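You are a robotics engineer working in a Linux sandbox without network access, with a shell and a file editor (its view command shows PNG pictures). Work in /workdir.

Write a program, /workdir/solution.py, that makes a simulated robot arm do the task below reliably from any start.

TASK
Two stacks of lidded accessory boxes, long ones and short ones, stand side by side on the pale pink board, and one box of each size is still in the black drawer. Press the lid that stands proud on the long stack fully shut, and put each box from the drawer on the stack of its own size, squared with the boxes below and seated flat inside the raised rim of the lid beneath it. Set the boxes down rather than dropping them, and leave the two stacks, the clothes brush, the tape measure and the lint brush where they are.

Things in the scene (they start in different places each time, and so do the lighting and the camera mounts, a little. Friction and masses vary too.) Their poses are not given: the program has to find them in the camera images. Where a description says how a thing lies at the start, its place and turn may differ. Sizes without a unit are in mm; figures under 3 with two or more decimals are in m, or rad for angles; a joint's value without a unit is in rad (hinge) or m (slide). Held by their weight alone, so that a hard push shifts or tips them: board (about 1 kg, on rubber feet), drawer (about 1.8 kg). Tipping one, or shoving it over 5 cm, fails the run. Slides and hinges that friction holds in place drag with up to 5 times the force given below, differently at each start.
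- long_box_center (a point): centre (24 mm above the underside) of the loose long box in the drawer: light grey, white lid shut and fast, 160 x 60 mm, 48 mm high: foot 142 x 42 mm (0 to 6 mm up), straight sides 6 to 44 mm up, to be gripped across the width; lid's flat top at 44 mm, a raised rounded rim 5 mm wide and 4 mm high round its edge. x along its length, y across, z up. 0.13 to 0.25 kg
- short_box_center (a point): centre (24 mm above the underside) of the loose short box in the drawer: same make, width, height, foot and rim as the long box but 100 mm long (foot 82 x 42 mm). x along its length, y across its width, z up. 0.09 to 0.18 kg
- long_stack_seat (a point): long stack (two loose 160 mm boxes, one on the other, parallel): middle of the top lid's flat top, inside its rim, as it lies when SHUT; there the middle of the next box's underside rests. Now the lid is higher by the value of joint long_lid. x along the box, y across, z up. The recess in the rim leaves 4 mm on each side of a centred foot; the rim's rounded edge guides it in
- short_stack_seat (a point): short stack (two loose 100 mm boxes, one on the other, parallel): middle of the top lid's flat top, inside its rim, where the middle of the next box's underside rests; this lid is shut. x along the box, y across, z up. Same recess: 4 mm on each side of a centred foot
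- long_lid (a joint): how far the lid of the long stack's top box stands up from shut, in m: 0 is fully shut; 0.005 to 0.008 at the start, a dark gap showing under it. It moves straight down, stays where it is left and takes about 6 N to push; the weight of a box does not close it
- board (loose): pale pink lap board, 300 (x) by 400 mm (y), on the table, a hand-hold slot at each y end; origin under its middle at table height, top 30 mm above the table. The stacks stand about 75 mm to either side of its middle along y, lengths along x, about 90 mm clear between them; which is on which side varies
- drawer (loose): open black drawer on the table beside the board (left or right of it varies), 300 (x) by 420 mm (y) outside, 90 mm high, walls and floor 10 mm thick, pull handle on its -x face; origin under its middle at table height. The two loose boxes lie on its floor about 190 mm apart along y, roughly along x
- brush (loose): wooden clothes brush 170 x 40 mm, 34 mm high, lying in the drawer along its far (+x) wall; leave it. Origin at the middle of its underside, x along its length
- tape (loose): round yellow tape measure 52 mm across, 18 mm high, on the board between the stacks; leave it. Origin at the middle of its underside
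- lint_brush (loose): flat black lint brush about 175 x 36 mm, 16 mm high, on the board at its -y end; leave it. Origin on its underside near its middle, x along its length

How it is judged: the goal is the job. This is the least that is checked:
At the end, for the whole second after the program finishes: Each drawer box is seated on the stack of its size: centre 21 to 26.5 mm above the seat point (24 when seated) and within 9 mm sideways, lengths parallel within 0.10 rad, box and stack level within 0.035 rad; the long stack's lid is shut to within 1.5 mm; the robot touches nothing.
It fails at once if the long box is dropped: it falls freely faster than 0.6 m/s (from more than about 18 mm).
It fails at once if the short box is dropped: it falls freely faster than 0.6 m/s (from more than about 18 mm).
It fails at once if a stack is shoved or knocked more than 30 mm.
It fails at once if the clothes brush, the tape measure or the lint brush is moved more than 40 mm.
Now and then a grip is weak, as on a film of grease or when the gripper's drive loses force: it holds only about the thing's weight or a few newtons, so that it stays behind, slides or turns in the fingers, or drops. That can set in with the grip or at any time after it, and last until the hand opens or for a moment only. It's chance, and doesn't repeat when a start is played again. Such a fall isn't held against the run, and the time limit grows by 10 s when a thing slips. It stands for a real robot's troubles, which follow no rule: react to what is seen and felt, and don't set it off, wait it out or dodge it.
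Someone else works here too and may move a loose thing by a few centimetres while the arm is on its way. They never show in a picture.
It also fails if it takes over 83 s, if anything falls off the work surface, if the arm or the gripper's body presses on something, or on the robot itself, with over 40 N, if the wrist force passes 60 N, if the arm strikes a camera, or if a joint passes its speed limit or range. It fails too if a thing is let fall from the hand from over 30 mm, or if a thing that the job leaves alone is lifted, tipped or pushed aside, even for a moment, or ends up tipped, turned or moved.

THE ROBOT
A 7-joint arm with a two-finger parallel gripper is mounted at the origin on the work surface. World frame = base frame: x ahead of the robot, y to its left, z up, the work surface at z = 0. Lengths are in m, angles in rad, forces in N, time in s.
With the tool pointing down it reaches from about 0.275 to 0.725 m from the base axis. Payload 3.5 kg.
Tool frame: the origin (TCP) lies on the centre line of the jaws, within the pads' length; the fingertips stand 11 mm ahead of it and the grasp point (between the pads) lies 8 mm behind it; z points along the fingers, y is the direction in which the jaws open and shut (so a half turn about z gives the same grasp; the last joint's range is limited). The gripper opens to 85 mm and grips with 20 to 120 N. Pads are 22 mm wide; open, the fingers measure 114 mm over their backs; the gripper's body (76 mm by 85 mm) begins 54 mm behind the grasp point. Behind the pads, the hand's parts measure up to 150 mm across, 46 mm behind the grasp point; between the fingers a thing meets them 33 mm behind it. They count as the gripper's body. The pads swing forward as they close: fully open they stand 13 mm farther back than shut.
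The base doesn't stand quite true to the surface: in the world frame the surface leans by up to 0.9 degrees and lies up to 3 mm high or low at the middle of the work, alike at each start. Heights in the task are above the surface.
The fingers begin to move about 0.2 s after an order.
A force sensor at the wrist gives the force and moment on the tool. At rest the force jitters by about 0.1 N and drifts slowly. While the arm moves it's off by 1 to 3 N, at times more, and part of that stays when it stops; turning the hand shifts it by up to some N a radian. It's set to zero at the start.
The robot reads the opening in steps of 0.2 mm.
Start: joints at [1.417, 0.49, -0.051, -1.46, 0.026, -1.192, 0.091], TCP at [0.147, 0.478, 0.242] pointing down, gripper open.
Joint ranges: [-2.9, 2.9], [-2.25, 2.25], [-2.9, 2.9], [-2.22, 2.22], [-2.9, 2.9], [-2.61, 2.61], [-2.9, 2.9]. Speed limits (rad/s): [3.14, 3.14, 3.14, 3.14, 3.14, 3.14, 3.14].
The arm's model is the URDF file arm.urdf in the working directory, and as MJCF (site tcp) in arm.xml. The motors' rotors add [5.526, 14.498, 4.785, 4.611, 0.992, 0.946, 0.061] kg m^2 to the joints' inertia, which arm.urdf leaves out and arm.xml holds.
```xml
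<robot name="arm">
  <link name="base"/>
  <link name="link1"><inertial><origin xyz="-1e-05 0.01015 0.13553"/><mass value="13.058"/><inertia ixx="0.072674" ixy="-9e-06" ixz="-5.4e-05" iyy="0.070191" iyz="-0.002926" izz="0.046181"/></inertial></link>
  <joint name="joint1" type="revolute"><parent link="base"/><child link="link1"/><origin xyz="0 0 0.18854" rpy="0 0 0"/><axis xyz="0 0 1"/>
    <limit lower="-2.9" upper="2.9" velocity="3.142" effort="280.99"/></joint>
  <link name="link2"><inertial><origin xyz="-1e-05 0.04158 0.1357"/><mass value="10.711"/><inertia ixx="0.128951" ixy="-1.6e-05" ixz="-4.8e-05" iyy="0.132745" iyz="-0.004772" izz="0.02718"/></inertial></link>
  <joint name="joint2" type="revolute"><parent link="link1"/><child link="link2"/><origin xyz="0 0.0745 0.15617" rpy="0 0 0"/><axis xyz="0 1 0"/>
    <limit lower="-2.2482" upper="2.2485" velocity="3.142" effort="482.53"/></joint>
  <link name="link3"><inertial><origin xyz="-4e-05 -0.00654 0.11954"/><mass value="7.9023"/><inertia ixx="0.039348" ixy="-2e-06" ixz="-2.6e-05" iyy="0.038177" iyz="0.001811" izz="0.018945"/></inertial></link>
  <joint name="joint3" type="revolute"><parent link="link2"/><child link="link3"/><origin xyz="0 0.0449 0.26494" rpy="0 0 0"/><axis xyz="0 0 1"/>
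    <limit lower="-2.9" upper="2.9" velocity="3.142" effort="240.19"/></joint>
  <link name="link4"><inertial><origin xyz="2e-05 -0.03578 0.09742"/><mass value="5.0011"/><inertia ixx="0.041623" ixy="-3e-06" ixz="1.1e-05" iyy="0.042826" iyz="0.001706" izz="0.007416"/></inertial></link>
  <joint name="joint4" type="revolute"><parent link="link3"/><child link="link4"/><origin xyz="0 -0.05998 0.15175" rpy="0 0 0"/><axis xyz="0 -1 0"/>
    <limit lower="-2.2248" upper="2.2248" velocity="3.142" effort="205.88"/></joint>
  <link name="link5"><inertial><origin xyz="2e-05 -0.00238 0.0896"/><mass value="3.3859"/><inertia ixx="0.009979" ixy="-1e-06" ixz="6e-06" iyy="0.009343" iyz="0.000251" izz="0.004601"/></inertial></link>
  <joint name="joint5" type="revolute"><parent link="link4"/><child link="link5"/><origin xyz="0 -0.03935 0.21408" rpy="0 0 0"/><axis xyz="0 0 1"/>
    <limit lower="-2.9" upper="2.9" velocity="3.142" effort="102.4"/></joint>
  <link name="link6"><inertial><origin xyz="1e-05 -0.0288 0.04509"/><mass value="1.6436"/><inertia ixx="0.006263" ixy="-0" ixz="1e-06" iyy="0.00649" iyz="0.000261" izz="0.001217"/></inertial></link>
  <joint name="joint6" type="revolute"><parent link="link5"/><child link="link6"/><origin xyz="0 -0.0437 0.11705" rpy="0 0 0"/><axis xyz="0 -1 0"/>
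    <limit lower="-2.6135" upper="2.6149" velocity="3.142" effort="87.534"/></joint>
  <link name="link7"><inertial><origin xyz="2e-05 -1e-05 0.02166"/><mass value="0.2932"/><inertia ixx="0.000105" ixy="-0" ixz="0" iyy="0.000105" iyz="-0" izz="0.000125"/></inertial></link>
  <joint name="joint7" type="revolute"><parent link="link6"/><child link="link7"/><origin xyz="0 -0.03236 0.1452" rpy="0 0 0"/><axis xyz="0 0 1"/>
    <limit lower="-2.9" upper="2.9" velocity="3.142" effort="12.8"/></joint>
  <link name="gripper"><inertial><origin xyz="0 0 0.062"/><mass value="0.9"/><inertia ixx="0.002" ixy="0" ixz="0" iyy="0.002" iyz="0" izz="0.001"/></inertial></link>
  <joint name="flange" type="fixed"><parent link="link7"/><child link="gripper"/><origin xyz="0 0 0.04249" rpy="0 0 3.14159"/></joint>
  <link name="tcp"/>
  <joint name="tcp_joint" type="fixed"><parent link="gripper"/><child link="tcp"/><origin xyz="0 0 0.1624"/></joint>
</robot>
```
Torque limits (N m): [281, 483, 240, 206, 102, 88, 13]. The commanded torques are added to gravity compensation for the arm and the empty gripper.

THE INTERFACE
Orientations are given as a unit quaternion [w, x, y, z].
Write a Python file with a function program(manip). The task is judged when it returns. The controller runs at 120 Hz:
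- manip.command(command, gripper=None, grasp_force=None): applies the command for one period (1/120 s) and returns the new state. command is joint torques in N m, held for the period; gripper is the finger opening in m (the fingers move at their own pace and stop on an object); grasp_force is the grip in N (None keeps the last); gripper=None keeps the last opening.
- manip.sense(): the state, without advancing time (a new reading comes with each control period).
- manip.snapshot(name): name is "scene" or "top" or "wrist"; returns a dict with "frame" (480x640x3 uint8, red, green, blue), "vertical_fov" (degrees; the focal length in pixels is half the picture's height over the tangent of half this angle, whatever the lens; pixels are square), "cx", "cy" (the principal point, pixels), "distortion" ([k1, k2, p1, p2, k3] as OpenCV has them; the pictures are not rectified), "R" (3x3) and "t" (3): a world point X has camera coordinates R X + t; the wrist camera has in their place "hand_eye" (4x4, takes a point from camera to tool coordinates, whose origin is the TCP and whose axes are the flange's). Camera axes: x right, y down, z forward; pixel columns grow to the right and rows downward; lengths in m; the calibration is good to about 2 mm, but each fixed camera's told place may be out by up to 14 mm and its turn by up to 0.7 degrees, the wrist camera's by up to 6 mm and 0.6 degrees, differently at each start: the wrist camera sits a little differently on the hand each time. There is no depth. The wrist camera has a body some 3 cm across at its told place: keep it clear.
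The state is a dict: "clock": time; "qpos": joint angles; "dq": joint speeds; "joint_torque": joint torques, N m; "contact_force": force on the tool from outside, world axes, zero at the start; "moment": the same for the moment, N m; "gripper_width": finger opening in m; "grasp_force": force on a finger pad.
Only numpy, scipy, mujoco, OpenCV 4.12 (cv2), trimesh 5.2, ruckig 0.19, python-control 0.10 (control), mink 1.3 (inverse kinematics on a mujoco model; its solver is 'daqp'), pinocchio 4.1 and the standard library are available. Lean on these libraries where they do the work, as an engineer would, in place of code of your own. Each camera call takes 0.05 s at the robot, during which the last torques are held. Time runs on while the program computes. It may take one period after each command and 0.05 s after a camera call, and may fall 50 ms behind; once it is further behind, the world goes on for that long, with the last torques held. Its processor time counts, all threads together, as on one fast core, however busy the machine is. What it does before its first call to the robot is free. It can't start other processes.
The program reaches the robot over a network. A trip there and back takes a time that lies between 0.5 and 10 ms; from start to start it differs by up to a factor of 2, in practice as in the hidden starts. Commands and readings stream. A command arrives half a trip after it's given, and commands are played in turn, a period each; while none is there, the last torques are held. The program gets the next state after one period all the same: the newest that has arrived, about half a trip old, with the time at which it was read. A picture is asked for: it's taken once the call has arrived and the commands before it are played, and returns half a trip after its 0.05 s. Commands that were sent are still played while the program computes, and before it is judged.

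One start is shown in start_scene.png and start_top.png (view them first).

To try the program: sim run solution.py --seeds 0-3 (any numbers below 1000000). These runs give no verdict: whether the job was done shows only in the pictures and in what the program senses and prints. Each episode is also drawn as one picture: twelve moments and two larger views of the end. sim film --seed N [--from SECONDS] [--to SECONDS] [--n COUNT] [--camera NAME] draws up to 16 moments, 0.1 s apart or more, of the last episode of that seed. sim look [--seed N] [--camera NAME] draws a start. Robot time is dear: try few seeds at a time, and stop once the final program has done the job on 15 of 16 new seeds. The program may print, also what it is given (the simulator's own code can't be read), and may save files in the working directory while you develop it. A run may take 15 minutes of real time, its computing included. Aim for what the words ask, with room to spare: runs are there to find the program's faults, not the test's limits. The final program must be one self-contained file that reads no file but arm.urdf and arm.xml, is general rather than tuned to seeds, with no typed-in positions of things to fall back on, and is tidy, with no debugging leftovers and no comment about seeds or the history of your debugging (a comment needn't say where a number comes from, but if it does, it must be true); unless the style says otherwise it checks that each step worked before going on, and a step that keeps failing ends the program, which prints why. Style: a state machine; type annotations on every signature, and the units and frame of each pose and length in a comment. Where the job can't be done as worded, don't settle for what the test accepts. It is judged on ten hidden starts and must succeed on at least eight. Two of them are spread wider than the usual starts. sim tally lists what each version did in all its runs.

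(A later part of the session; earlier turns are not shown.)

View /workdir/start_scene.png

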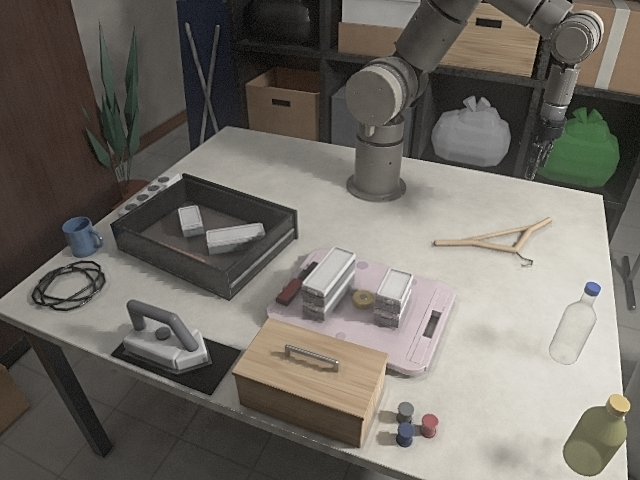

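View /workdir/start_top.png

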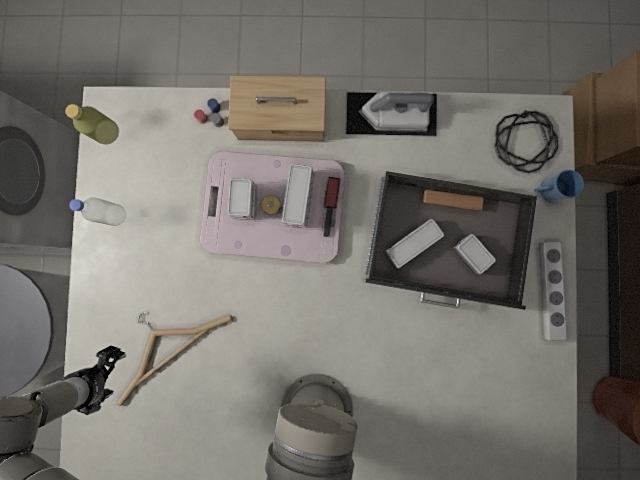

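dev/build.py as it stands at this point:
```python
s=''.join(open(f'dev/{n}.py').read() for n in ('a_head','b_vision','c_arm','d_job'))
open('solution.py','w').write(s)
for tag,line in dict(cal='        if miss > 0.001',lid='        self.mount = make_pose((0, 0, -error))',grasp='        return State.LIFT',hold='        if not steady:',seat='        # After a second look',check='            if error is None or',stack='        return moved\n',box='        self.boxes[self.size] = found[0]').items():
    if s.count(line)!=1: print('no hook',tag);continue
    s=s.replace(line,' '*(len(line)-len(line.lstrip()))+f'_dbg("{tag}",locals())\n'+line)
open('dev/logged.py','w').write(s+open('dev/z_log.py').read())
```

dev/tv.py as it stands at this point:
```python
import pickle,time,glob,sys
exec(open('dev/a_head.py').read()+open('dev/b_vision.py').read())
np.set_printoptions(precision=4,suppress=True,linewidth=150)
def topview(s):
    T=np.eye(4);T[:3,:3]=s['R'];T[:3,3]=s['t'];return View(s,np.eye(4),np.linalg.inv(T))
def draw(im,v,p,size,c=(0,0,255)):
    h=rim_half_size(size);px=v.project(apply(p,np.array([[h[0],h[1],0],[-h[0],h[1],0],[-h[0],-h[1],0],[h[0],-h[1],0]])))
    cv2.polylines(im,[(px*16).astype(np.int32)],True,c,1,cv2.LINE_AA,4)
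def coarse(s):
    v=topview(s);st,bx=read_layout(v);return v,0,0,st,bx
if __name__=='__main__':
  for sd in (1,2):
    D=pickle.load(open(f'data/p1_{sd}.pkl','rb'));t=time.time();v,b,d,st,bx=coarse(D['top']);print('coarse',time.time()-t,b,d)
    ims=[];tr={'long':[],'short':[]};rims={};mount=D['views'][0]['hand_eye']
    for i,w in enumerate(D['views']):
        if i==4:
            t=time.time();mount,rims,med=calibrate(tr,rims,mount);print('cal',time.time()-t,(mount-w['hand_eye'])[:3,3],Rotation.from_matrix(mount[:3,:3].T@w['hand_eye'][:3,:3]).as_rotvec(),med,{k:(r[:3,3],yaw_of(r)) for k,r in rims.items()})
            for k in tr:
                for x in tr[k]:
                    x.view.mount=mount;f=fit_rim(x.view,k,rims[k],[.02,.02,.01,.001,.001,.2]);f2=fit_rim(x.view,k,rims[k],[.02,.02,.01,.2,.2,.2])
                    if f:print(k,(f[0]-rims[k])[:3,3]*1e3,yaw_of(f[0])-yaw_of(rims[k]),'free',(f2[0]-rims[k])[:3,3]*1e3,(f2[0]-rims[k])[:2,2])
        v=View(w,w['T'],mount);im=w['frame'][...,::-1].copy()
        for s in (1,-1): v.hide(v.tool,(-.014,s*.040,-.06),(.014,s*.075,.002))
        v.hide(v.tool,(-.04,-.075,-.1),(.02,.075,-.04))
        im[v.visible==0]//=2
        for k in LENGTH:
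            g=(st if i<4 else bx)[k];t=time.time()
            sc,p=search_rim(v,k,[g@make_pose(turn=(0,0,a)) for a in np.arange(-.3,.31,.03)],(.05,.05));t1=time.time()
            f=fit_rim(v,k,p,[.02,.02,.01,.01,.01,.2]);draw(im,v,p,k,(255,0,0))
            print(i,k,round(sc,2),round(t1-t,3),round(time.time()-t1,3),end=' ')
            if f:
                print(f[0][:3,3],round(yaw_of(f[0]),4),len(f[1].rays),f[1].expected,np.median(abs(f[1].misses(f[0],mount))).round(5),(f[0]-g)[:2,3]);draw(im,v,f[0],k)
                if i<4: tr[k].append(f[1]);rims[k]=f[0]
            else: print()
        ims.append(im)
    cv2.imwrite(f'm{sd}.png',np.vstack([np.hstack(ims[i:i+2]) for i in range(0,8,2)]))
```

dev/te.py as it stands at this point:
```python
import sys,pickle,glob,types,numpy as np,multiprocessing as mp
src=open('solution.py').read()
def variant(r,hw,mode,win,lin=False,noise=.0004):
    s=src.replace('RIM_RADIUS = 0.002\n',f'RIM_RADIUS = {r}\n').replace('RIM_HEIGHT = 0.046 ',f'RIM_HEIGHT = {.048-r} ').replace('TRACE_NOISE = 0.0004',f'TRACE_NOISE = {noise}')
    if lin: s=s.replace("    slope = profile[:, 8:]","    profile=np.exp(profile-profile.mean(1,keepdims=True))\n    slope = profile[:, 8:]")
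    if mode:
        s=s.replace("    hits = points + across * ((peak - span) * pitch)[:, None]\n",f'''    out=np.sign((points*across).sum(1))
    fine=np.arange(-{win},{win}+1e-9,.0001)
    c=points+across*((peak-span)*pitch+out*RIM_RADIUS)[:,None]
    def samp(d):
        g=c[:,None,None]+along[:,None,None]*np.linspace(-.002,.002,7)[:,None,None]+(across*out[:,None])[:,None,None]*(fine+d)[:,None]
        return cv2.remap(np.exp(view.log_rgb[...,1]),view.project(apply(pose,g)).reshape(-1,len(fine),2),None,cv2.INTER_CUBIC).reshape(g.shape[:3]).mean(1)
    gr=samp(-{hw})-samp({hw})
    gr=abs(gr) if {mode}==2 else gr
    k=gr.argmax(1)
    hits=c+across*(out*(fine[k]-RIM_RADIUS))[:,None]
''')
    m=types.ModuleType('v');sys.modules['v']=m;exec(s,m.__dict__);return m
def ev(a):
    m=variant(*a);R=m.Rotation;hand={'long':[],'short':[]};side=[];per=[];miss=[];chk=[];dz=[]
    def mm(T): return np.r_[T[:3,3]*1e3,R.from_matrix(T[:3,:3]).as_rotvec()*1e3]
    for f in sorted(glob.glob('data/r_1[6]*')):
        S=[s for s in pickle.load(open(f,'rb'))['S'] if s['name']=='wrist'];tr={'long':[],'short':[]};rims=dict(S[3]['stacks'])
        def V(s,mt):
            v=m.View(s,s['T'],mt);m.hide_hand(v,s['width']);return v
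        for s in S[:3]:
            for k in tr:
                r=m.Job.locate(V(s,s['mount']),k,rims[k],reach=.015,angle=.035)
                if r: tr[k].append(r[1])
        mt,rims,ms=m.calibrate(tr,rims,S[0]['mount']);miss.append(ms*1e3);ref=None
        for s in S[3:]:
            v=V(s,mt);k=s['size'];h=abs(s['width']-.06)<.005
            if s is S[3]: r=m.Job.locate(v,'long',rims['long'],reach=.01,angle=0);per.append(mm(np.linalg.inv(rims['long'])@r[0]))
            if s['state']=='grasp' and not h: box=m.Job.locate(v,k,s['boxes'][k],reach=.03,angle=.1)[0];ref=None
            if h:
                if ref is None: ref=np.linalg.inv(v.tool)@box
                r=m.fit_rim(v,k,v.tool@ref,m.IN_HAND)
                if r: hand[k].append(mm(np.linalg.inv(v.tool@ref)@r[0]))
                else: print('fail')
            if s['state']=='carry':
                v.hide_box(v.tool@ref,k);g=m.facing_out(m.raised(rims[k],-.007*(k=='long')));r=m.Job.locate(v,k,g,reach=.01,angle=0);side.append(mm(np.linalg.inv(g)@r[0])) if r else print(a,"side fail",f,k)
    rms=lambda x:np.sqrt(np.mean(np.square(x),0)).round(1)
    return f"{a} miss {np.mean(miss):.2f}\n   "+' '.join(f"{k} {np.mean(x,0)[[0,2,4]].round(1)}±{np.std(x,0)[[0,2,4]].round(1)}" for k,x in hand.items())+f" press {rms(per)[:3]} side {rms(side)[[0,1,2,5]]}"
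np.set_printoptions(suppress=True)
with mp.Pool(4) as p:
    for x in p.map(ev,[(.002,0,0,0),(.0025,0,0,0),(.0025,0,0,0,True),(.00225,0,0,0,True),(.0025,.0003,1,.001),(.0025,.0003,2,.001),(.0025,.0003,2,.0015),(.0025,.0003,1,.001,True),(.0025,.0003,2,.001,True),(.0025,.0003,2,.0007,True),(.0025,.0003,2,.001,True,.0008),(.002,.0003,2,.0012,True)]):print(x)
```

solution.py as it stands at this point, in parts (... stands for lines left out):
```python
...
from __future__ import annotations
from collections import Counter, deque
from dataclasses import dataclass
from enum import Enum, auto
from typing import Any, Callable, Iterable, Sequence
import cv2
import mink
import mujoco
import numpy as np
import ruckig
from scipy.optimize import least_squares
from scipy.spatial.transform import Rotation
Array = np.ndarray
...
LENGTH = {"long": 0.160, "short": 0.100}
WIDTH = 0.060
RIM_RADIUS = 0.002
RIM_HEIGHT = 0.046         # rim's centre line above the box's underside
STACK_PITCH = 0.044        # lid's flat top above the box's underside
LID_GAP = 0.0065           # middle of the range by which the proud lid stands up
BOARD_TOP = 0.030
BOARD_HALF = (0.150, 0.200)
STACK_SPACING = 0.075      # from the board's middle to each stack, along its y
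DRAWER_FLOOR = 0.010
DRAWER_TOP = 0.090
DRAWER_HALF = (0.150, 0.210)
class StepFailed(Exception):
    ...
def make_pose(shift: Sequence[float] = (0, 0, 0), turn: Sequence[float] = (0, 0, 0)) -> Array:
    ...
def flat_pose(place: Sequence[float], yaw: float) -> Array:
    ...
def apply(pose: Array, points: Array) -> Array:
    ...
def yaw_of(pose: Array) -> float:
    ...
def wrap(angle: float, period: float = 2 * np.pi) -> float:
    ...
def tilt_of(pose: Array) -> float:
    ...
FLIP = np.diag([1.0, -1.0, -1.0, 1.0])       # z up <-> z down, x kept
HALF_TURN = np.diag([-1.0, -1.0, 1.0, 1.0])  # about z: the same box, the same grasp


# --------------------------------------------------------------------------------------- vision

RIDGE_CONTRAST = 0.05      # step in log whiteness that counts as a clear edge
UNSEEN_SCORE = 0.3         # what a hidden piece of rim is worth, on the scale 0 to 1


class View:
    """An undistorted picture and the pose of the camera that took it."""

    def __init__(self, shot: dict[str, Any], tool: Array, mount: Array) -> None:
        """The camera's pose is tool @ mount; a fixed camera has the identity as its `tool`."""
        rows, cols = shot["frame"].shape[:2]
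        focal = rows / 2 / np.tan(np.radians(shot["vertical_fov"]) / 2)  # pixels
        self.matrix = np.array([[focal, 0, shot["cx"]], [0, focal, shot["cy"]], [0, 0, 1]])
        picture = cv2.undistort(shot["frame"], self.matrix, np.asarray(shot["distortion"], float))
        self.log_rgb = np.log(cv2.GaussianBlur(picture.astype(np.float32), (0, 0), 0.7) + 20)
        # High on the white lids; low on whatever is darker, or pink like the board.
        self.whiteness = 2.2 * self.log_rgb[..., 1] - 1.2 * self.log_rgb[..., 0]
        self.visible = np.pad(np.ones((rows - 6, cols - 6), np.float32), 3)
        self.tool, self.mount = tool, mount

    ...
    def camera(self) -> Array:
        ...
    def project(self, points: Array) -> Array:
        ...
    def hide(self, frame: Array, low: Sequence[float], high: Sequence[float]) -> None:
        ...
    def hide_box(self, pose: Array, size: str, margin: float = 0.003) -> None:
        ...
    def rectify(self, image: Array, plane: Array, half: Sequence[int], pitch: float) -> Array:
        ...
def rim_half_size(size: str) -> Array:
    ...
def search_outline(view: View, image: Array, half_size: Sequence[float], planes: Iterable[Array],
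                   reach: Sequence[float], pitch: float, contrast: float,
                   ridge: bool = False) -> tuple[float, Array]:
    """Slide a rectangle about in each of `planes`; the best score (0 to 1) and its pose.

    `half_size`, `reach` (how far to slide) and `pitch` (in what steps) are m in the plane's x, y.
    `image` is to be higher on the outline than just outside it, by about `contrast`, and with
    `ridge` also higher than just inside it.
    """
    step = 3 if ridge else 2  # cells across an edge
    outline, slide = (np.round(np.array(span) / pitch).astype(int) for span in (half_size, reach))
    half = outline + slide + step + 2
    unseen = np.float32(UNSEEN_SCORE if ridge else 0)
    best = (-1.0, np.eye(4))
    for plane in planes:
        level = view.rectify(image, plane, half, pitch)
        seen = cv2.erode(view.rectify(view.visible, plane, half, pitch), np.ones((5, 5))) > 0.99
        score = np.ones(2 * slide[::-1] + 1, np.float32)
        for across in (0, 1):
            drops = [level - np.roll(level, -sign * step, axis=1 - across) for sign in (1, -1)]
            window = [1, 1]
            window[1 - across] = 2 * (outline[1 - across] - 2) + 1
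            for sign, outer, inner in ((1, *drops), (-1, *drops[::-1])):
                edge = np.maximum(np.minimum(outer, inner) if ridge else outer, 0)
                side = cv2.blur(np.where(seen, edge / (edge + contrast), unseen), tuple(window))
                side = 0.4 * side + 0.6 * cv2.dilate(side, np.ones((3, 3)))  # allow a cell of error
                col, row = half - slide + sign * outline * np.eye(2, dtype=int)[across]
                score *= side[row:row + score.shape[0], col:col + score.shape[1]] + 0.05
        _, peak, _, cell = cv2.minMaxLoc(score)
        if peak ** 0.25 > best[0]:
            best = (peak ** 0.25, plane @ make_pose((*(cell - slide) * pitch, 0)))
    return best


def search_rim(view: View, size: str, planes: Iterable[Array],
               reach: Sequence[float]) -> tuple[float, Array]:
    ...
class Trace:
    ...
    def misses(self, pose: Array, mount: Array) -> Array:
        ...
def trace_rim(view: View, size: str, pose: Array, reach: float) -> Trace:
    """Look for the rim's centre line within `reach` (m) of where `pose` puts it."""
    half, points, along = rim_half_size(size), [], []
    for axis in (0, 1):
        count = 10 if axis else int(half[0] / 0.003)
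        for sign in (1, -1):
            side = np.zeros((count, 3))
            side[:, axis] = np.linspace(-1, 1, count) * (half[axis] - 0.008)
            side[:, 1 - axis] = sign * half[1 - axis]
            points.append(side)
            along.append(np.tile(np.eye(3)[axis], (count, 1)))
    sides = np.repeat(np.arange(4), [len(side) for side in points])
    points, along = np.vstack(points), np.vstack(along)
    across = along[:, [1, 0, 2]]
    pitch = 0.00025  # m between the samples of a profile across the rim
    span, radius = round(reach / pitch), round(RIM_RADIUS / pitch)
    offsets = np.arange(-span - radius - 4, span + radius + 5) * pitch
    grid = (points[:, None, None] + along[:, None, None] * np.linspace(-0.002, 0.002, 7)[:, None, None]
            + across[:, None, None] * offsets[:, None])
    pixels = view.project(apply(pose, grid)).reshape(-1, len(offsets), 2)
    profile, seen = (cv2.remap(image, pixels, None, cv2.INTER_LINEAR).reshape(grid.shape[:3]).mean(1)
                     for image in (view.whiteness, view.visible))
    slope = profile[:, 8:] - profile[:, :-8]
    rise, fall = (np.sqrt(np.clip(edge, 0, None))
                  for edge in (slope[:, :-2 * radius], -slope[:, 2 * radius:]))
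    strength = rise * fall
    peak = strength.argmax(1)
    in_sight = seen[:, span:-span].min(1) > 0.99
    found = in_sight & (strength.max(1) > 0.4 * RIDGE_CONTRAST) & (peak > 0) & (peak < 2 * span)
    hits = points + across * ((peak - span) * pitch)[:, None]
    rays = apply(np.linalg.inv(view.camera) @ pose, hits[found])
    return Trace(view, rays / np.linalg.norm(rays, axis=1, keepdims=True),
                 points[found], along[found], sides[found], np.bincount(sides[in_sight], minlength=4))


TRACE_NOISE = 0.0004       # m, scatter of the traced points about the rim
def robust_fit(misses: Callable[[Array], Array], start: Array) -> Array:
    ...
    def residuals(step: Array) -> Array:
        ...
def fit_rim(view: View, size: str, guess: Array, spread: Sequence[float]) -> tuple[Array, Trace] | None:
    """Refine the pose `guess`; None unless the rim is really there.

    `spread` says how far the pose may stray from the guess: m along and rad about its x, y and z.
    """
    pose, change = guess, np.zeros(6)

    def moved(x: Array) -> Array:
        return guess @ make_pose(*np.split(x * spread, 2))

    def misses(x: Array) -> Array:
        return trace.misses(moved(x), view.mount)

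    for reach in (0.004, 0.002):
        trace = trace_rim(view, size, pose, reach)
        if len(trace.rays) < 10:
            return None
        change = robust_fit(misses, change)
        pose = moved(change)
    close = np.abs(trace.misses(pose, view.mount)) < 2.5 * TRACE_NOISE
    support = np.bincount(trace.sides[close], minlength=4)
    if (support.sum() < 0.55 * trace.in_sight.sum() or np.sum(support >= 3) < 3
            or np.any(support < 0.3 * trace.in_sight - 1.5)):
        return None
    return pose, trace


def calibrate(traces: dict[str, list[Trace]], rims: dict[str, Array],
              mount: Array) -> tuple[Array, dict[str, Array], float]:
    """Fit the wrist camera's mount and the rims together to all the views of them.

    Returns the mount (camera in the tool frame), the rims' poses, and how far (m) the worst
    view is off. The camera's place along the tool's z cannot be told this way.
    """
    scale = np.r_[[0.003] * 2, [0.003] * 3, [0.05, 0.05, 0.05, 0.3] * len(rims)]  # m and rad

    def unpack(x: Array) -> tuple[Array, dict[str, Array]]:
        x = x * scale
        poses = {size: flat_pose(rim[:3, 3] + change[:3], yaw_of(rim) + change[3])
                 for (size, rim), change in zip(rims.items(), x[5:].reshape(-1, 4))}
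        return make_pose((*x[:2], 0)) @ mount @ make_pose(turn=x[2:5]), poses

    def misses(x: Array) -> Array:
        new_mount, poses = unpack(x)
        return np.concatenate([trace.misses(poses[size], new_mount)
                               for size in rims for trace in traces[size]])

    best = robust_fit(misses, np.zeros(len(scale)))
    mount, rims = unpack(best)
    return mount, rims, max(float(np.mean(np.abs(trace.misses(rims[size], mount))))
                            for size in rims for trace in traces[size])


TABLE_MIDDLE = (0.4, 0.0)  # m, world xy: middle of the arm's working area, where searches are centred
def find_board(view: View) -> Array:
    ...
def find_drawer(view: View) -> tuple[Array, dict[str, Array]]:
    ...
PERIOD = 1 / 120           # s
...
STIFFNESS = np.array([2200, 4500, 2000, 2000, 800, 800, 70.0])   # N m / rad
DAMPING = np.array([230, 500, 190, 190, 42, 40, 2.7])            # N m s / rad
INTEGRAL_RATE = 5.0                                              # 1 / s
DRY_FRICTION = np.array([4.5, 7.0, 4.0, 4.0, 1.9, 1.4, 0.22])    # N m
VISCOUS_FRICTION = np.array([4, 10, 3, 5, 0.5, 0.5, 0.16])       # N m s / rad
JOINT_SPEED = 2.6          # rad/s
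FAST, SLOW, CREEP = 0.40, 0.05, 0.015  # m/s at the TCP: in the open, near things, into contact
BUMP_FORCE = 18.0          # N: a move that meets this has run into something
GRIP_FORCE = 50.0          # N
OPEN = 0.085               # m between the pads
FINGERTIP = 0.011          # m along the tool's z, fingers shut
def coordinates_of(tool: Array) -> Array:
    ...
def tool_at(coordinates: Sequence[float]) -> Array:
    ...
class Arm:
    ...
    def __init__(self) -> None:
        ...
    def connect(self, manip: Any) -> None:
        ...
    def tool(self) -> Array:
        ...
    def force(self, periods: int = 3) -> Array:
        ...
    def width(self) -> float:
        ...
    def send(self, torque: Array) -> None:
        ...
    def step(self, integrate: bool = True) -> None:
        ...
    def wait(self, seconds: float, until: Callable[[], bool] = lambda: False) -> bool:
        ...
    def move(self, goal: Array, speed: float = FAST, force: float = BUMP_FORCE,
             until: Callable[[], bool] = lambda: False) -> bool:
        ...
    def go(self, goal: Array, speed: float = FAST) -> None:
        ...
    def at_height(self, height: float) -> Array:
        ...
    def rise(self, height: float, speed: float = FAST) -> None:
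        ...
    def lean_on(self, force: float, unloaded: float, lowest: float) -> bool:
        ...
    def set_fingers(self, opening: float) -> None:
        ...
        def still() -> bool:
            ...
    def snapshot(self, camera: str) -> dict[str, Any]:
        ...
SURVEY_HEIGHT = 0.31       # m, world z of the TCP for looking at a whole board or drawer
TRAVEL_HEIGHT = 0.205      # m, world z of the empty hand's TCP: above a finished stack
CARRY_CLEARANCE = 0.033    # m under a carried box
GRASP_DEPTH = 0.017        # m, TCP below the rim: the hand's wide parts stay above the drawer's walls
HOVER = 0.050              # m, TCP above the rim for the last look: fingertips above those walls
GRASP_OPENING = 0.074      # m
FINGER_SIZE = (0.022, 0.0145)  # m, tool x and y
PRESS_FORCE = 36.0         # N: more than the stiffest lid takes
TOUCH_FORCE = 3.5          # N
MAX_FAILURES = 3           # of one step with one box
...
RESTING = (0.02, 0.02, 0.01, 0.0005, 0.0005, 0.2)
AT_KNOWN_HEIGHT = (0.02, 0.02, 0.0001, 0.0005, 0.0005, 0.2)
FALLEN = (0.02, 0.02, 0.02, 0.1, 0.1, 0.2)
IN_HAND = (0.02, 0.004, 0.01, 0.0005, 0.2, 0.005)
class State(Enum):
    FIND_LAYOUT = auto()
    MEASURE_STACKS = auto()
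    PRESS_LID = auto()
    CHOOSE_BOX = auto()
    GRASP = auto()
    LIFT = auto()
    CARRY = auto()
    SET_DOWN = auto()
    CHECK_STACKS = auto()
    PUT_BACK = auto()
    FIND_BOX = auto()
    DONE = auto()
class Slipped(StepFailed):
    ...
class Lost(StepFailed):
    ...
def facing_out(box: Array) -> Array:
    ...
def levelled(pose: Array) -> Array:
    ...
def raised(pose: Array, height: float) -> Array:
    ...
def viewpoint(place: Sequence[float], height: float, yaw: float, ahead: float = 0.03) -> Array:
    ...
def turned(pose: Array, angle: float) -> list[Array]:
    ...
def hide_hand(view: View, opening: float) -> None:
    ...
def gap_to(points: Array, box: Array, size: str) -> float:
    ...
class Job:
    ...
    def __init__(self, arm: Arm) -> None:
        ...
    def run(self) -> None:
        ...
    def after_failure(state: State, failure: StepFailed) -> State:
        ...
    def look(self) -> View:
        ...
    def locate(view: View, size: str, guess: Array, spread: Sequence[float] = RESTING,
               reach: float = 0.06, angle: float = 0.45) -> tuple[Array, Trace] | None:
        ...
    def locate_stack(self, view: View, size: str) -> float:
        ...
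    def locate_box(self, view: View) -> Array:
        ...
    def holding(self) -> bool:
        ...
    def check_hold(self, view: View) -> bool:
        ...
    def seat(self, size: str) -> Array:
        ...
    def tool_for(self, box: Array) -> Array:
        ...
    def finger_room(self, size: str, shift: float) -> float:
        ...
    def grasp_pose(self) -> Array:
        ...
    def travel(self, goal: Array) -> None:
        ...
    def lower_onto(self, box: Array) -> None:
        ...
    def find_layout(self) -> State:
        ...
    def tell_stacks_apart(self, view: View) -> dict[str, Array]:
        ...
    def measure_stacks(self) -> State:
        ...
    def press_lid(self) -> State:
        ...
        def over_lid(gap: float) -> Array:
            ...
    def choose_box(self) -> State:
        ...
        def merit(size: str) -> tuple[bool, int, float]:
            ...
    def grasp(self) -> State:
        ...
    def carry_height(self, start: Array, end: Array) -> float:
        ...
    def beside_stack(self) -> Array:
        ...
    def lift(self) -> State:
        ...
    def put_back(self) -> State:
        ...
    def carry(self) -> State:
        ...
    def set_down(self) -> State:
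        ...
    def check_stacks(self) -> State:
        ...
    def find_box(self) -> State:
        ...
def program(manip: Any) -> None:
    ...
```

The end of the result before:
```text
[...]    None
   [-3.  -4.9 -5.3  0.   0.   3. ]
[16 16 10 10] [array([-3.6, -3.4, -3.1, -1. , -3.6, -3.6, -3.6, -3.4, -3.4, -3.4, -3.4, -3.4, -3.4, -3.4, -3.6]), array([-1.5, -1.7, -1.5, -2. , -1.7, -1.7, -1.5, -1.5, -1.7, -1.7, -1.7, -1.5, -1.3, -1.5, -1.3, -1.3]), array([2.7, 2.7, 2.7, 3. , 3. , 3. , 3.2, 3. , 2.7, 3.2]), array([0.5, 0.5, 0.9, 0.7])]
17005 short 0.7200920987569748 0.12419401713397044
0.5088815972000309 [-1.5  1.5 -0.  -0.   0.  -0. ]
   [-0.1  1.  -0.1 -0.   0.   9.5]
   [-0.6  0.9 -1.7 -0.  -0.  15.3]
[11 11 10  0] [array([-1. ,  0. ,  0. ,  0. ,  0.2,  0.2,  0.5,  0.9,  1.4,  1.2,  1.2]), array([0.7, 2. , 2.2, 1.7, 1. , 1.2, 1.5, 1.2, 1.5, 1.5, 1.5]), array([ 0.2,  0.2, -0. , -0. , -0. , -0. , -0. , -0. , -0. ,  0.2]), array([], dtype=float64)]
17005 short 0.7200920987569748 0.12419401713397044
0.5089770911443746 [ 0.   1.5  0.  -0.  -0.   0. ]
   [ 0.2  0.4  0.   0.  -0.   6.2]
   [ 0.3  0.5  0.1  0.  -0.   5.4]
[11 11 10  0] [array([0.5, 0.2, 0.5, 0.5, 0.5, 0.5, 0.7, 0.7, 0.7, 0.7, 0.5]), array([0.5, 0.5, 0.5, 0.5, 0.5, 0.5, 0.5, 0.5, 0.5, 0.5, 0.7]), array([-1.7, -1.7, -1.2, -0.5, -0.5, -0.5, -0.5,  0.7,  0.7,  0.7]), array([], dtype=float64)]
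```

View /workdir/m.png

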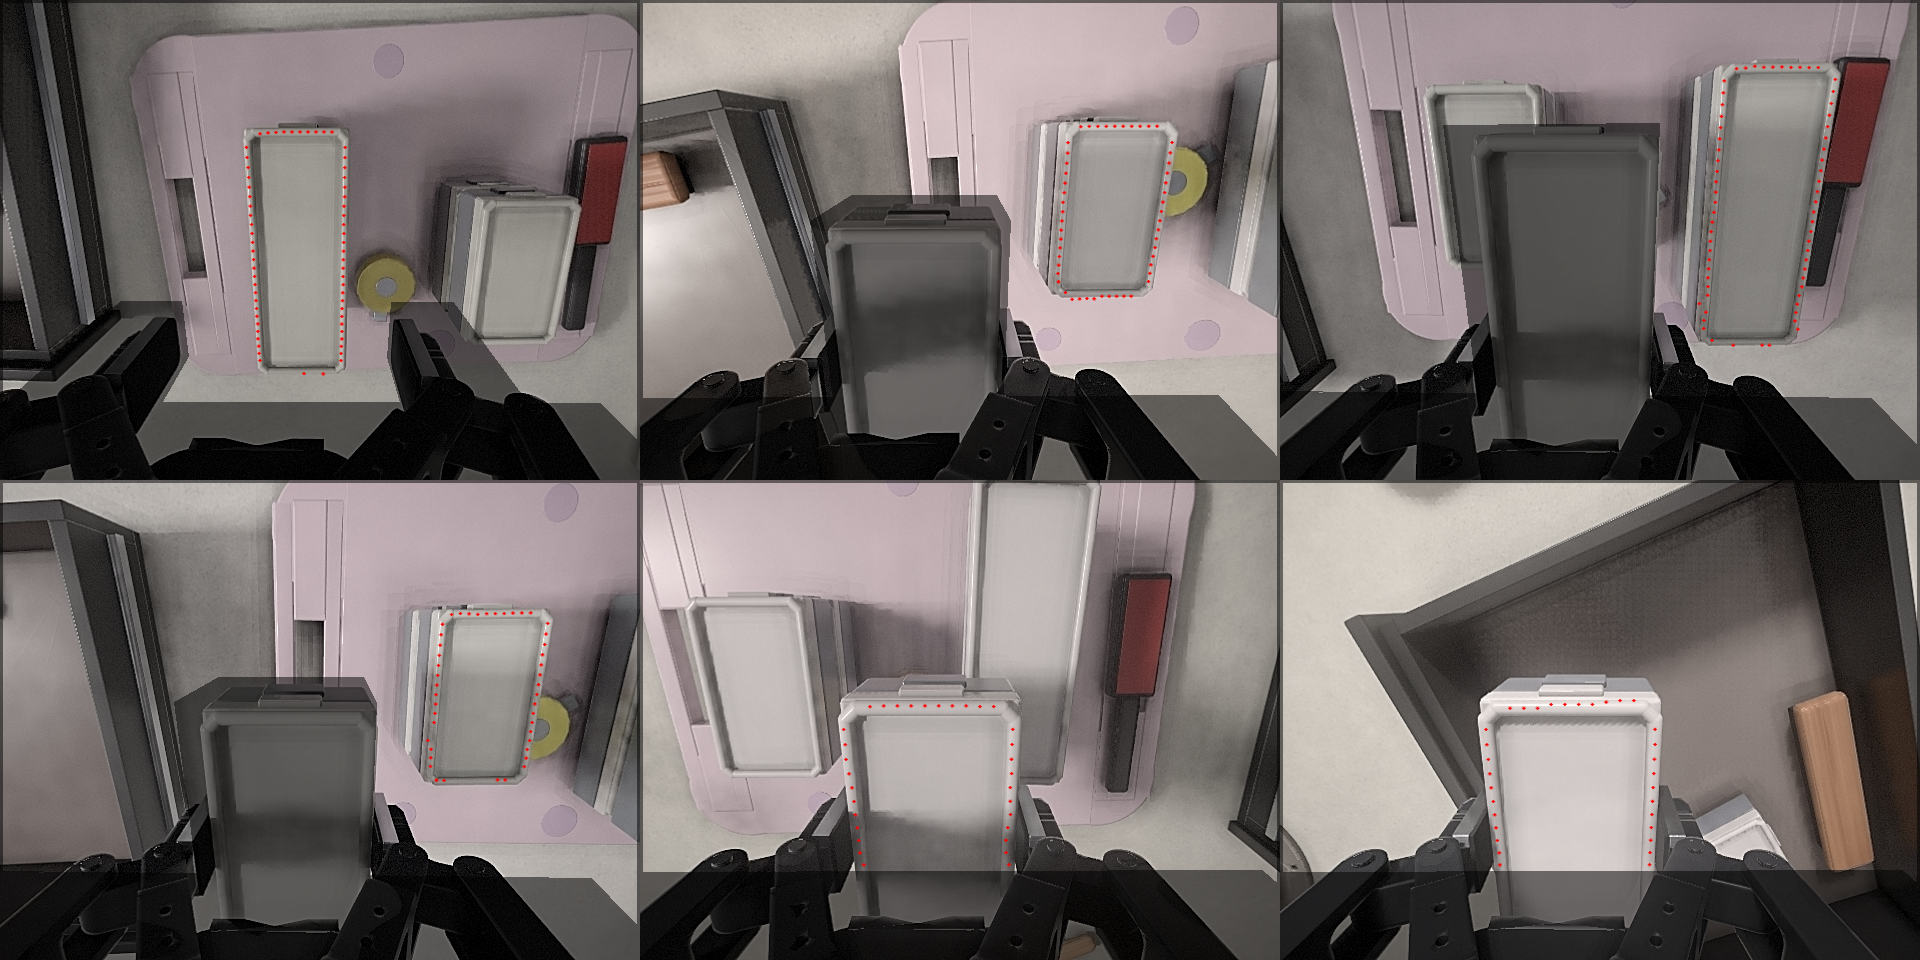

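```bash
cd /workdir; python3 - <<'E'
def sub(s,a,b):
    assert s.count(a)==1,a
    return s.replace(a,b)
s=open('dev/b_vision.py').read()
s=sub(s,"UNSEEN_SCORE =","BRIGHTER_BEHIND = 0.3      # weight of a rim's outer edge where what lies behind it is whiter still\nUNSEEN_SCORE =")
s=sub(s,"                edge = np.maximum(np.minimum(outer, inner) if ridge else outer, 0)\n","""                edge = np.minimum(np.maximum(outer, -BRIGHTER_BEHIND * outer), inner) if ridge else outer
                edge = np.maximum(edge, 0)
""")
s=sub(s,"    across = along[:, [1, 0, 2]]\n","    across = along[:, [1, 0, 2]] * np.sign(points)  # outwards\n")
s=sub(s,'''    rise, fall = (np.sqrt(np.clip(edge, 0, None))
                  for edge in (slope[:, :-2 * radius], -slope[:, 2 * radius:]))
    strength = rise * fall
''','''    inner, outer = slope[:, :-2 * radius], -slope[:, 2 * radius:]
    strength = np.sqrt(np.maximum(inner, 0) * np.maximum(outer, -BRIGHTER_BEHIND * outer))
''')
s=sub(s,'''    if (support.sum() < 0.55 * trace.in_sight.sum() or np.sum(support >= 3) < 3
            or np.any(support < 0.3 * trace.in_sight - 1.5)):
''','''    if support.sum() < 0.62 * trace.in_sight.sum() or np.sum(support >= 3) < 3:
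''')
s=sub(s,"< 2.5 * TRACE_NOISE","< 3.5 * TRACE_NOISE")
open('dev/b_vision.py','w').write(s)
E
python3 dev/build.py
cat > dev/te.py <<'E'
import sys,pickle,glob,types,numpy as np,multiprocessing as mp
src=open('solution.py').read()
def variant(o):
    s=src
    for a,b in o.get('r',[]):
        assert a in s,a
        s=s.replace(a,b)
    m=types.ModuleType('v');sys.modules['v']=m;exec(s,m.__dict__);return m
def ev(o):
    m=variant(o);R=m.Rotation;hand={'long':[],'short':[]};side=[];miss=[];fails=[];sc=[];sup=[];chk=[];box_=[]
    def mm(T): return np.r_[T[:3,3]*1e3,R.from_matrix(T[:3,:3]).as_rotvec()*1e3]
    for f in sorted(glob.glob('data/r_1[67]*')):
        S=[s for s in pickle.load(open(f,'rb'))['S'] if s['name']=='wrist'];tr={'long':[],'short':[]};rims=dict(S[3]['stacks'])
        def V(s,mt):
            v=m.View(s,s['T'],mt);m.hide_hand(v,s['width']);return v
        def loc(v,k,g,sp=m.RESTING,reach=.015):
            c,p=m.search_rim(v,k,m.turned(g,.035),(reach,reach));sc.append(c);r=m.fit_rim(v,k,p,sp)
            if r is None: fails.append((f[7:12],round(s['clock'],1),k))
            else: sup.append((abs(r[1].misses(r[0],v.mount))<.0014).sum()/r[1].in_sight.sum())
            return r
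        for s in S[:o.get('n',3)]:
            for k in tr:
                r=loc(V(s,S[0]['mount']),k,rims[k])
                if r: tr[k].append(r[1])
        mt,rims,ms=m.calibrate(tr,rims,S[0]['mount']);miss.append(ms*1e3);ref=None
        lid=(S[3]['stacks']['long']-S[3]['stacks']['short']-S[-1]['stacks']['long']+S[-1]['stacks']['short'])[2,3]
        for s in S[3:]:
            v=V(s,mt);k=s['size'];h=abs(s['width']-.06)<.005
            if s['state']=='grasp' and not h:
                r=loc(v,k,s['boxes'][k],reach=.04)
                if r: box=r[0]
                ref=None
            if h:
                first=ref is None
                if first: ref=np.linalg.inv(v.tool)@box
                r=m.fit_rim(v,k,v.tool@ref,m.IN_HAND)
                if f[7:12]=='17064' and 33<s['clock']<34 or f[7:12]=='17167' and s['clock']>38: continue
                if r:
                    if first: ref=np.linalg.inv(v.tool)@r[0];box_.append(mm(m.FLIP@ref))
                    else: hand[k].append(mm(np.linalg.inv(v.tool@ref)@r[0]@m.make_pose((m.LENGTH[k]*.22,0,0)))-[m.LENGTH[k]*220,0,0,0,0,0])
                else: fails.append((f[7:12],round(s['clock'],1),'hand'))
            if s['state']=='carry':
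                v.hide_box(v.tool@ref,k);g=m.facing_out(m.raised(rims[k],-lid*(k=='long')));r=loc(v,k,g,m.AT_KNOWN_HEIGHT)
                if r:side.append(mm(np.linalg.inv(g)@r[0]))
    rms=lambda x:np.sqrt(np.mean(np.square(x),0)).round(1);mx=lambda x:np.abs(x).max(0).round(1)
    return f"{o} miss {np.mean(miss):.2f} {np.max(miss):.2f} minscore {np.sort(sc)[:3].round(2)} sup {np.sort(sup)[:3].round(2)} fails {fails}\n   "+' '.join(f"{k} {rms(x)[[0,2,4]]} {mx(x)[[0,2,4]]}" for k,x in hand.items())+f"\n   side {rms(side)[[0,1,5]]} {mx(side)[[0,1,5]]} held {rms(box_)[[0,1,5]]}"
np.set_printoptions(suppress=True)
B=lambda x:('BEHIND = 0.3','BEHIND = %s'%x);P=lambda x:('[0.003] * 3','[%s] * 3'%x)
lin=("    slope = profile[:, 8:]","    profile=np.exp(profile-profile.mean(1,keepdims=True))\n    slope = profile[:, 8:]")
K=lambda k:("2.2 * self.log_rgb[..., 1] - 1.2 *",f"{k+1} * self.log_rgb[..., 1] - {k} *")
if __name__=='__main__':
  with mp.Pool(4) as p:
    for x in p.map(ev,eval(sys.argv[1])):print(x)
E
OMP_NUM_THREADS=1 python3 dev/te.py "[dict(r=[B(0)]),dict(),dict(r=[B(1)]),dict(n=4),dict(n=4,r=[P(.006)]),dict(n=4,r=[P(.006),lin]),dict(n=4,r=[P(.006),K(.5)]),dict(n=4,r=[P(.006),K(2)])]"
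```

```text
{'r': [('BEHIND = 0.3', 'BEHIND = 0')]} miss 0.33 0.48 minscore [0.42 0.44 0.46] sup [0.83 0.87 0.88] fails [('17084', 35.6, 'hand'), ('17084', 36.2, 'hand')]
   long [ 0.6  1.6 36.3] [  1.9   7.5 171.1] short [ 1.4  3.4 55.6] [  6.4  18.7 235. ]
   side [1.7 1.8 2.8] [3.8 2.9 6.1] held [0.4 0.8 2.6]
{} miss 0.33 0.48 minscore [0.5  0.5  0.51] sup [0.92 0.92 0.96] fails [('17084', 35.6, 'hand'), ('17084', 36.2, 'hand'), ('17084', 37.5, 'hand')]
   long [ 0.4  1.7 38. ] [  1.3   7.1 190.1] short [ 0.9  2.  44.2] [  3.6   9.  237.4]
   side [1.6 2.  3. ] [3.4 3.6 6.1] held [0.4 0.8 2.8]
{'r': [('BEHIND = 0.3', 'BEHIND = 1')]} miss 0.33 0.48 minscore [0.5  0.51 0.51] sup [0.79 0.91 0.94] fails []
   long [ 0.4  2.  50. ] [  1.4   7.2 203.2] short [ 1.4  1.9 49.7] [  5.9   5.3 240.8]
   side [1.6 2.  3.5] [3.5 3.6 6.4] held [1.5 0.8 2.7]
{'n': 4} miss 0.39 0.47 minscore [0.49 0.5  0.5 ] sup [0.95 0.96 0.97] fails []
   long [ 0.3  0.9 13.5] [ 0.7  2.6 52.1] short [ 0.7  1.4 21.6] [ 2.   4.1 65.7]
   side [1.5 1.2 3.5] [3.4 1.8 8.1] held [0.4 0.7 5.5]
{'n': 4, 'r': [('[0.003] * 3', '[0.006] * 3')]} miss 0.39 0.49 minscore [0.49 0.5  0.51] sup [0.95 0.96 0.96] fails []
   long [ 0.3  0.9 15.1] [ 0.8  2.5 57.8] short [ 0.7  1.4 24.2] [ 2.3  4.3 63.9]
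   side [1.7 1.2 3.4] [4.1 1.9 8.2] held [0.4 0.8 6.1]
{'n': 4, 'r': [('[0.003] * 3', '[0.006] * 3'), ('    slope = profile[:, 8:]', '    profile=np.exp(profile-profile.mean(1,keepdims=True))\n    slope = profile[:, 8:]')]} miss 0.39 0.46 minscore [0.49 0.5  0.52] sup [0.97 0.97 0.97] fails []
   long [ 0.3  0.8 14.9] [ 0.7  1.7 64.8] short [ 0.8  1.4 25.1] [ 2.5  4.2 75.5]
   side [1.7 1.3 3.4] [4.  2.  6.9] held [0.5 0.8 5.8]
{'n': 4, 'r': [('[0.003] * 3', '[0.006] * 3'), ('2.2 * self.log_rgb[..., 1] - 1.2 *', '1.5 * self.log_rgb[..., 1] - 0.5 *')]} miss 0.40 0.51 minscore [0.48 0.5  0.5 ] sup [0.92 0.97 0.97] fails []
   long [ 0.3  0.8 15.3] [ 0.7  2.5 60.7] short [ 0.7  1.4 24.9] [ 2.4  4.2 68.7]
   side [1.7 1.3 3.8] [4.1 2.2 8. ] held [0.5 0.8 6.1]
{'n': 4, 'r': [('[0.003] * 3', '[0.006] * 3'), ('2.2 * self.log_rgb[..., 1] - 1.2 *', '3 * self.log_rgb[..., 1] - 2 *')]} miss 0.39 0.47 minscore [0.49 0.5  0.52] sup [0.97 0.97 0.97] fails []
   long [ 0.3  0.9 13.7] [ 0.7  2.5 49.6] short [ 0.6  1.4 23.5] [ 1.9  4.3 63.9]
   side [1.6 1.2 3.4] [3.7 1.8 7.3] held [0.4 0.7 6.1]
```

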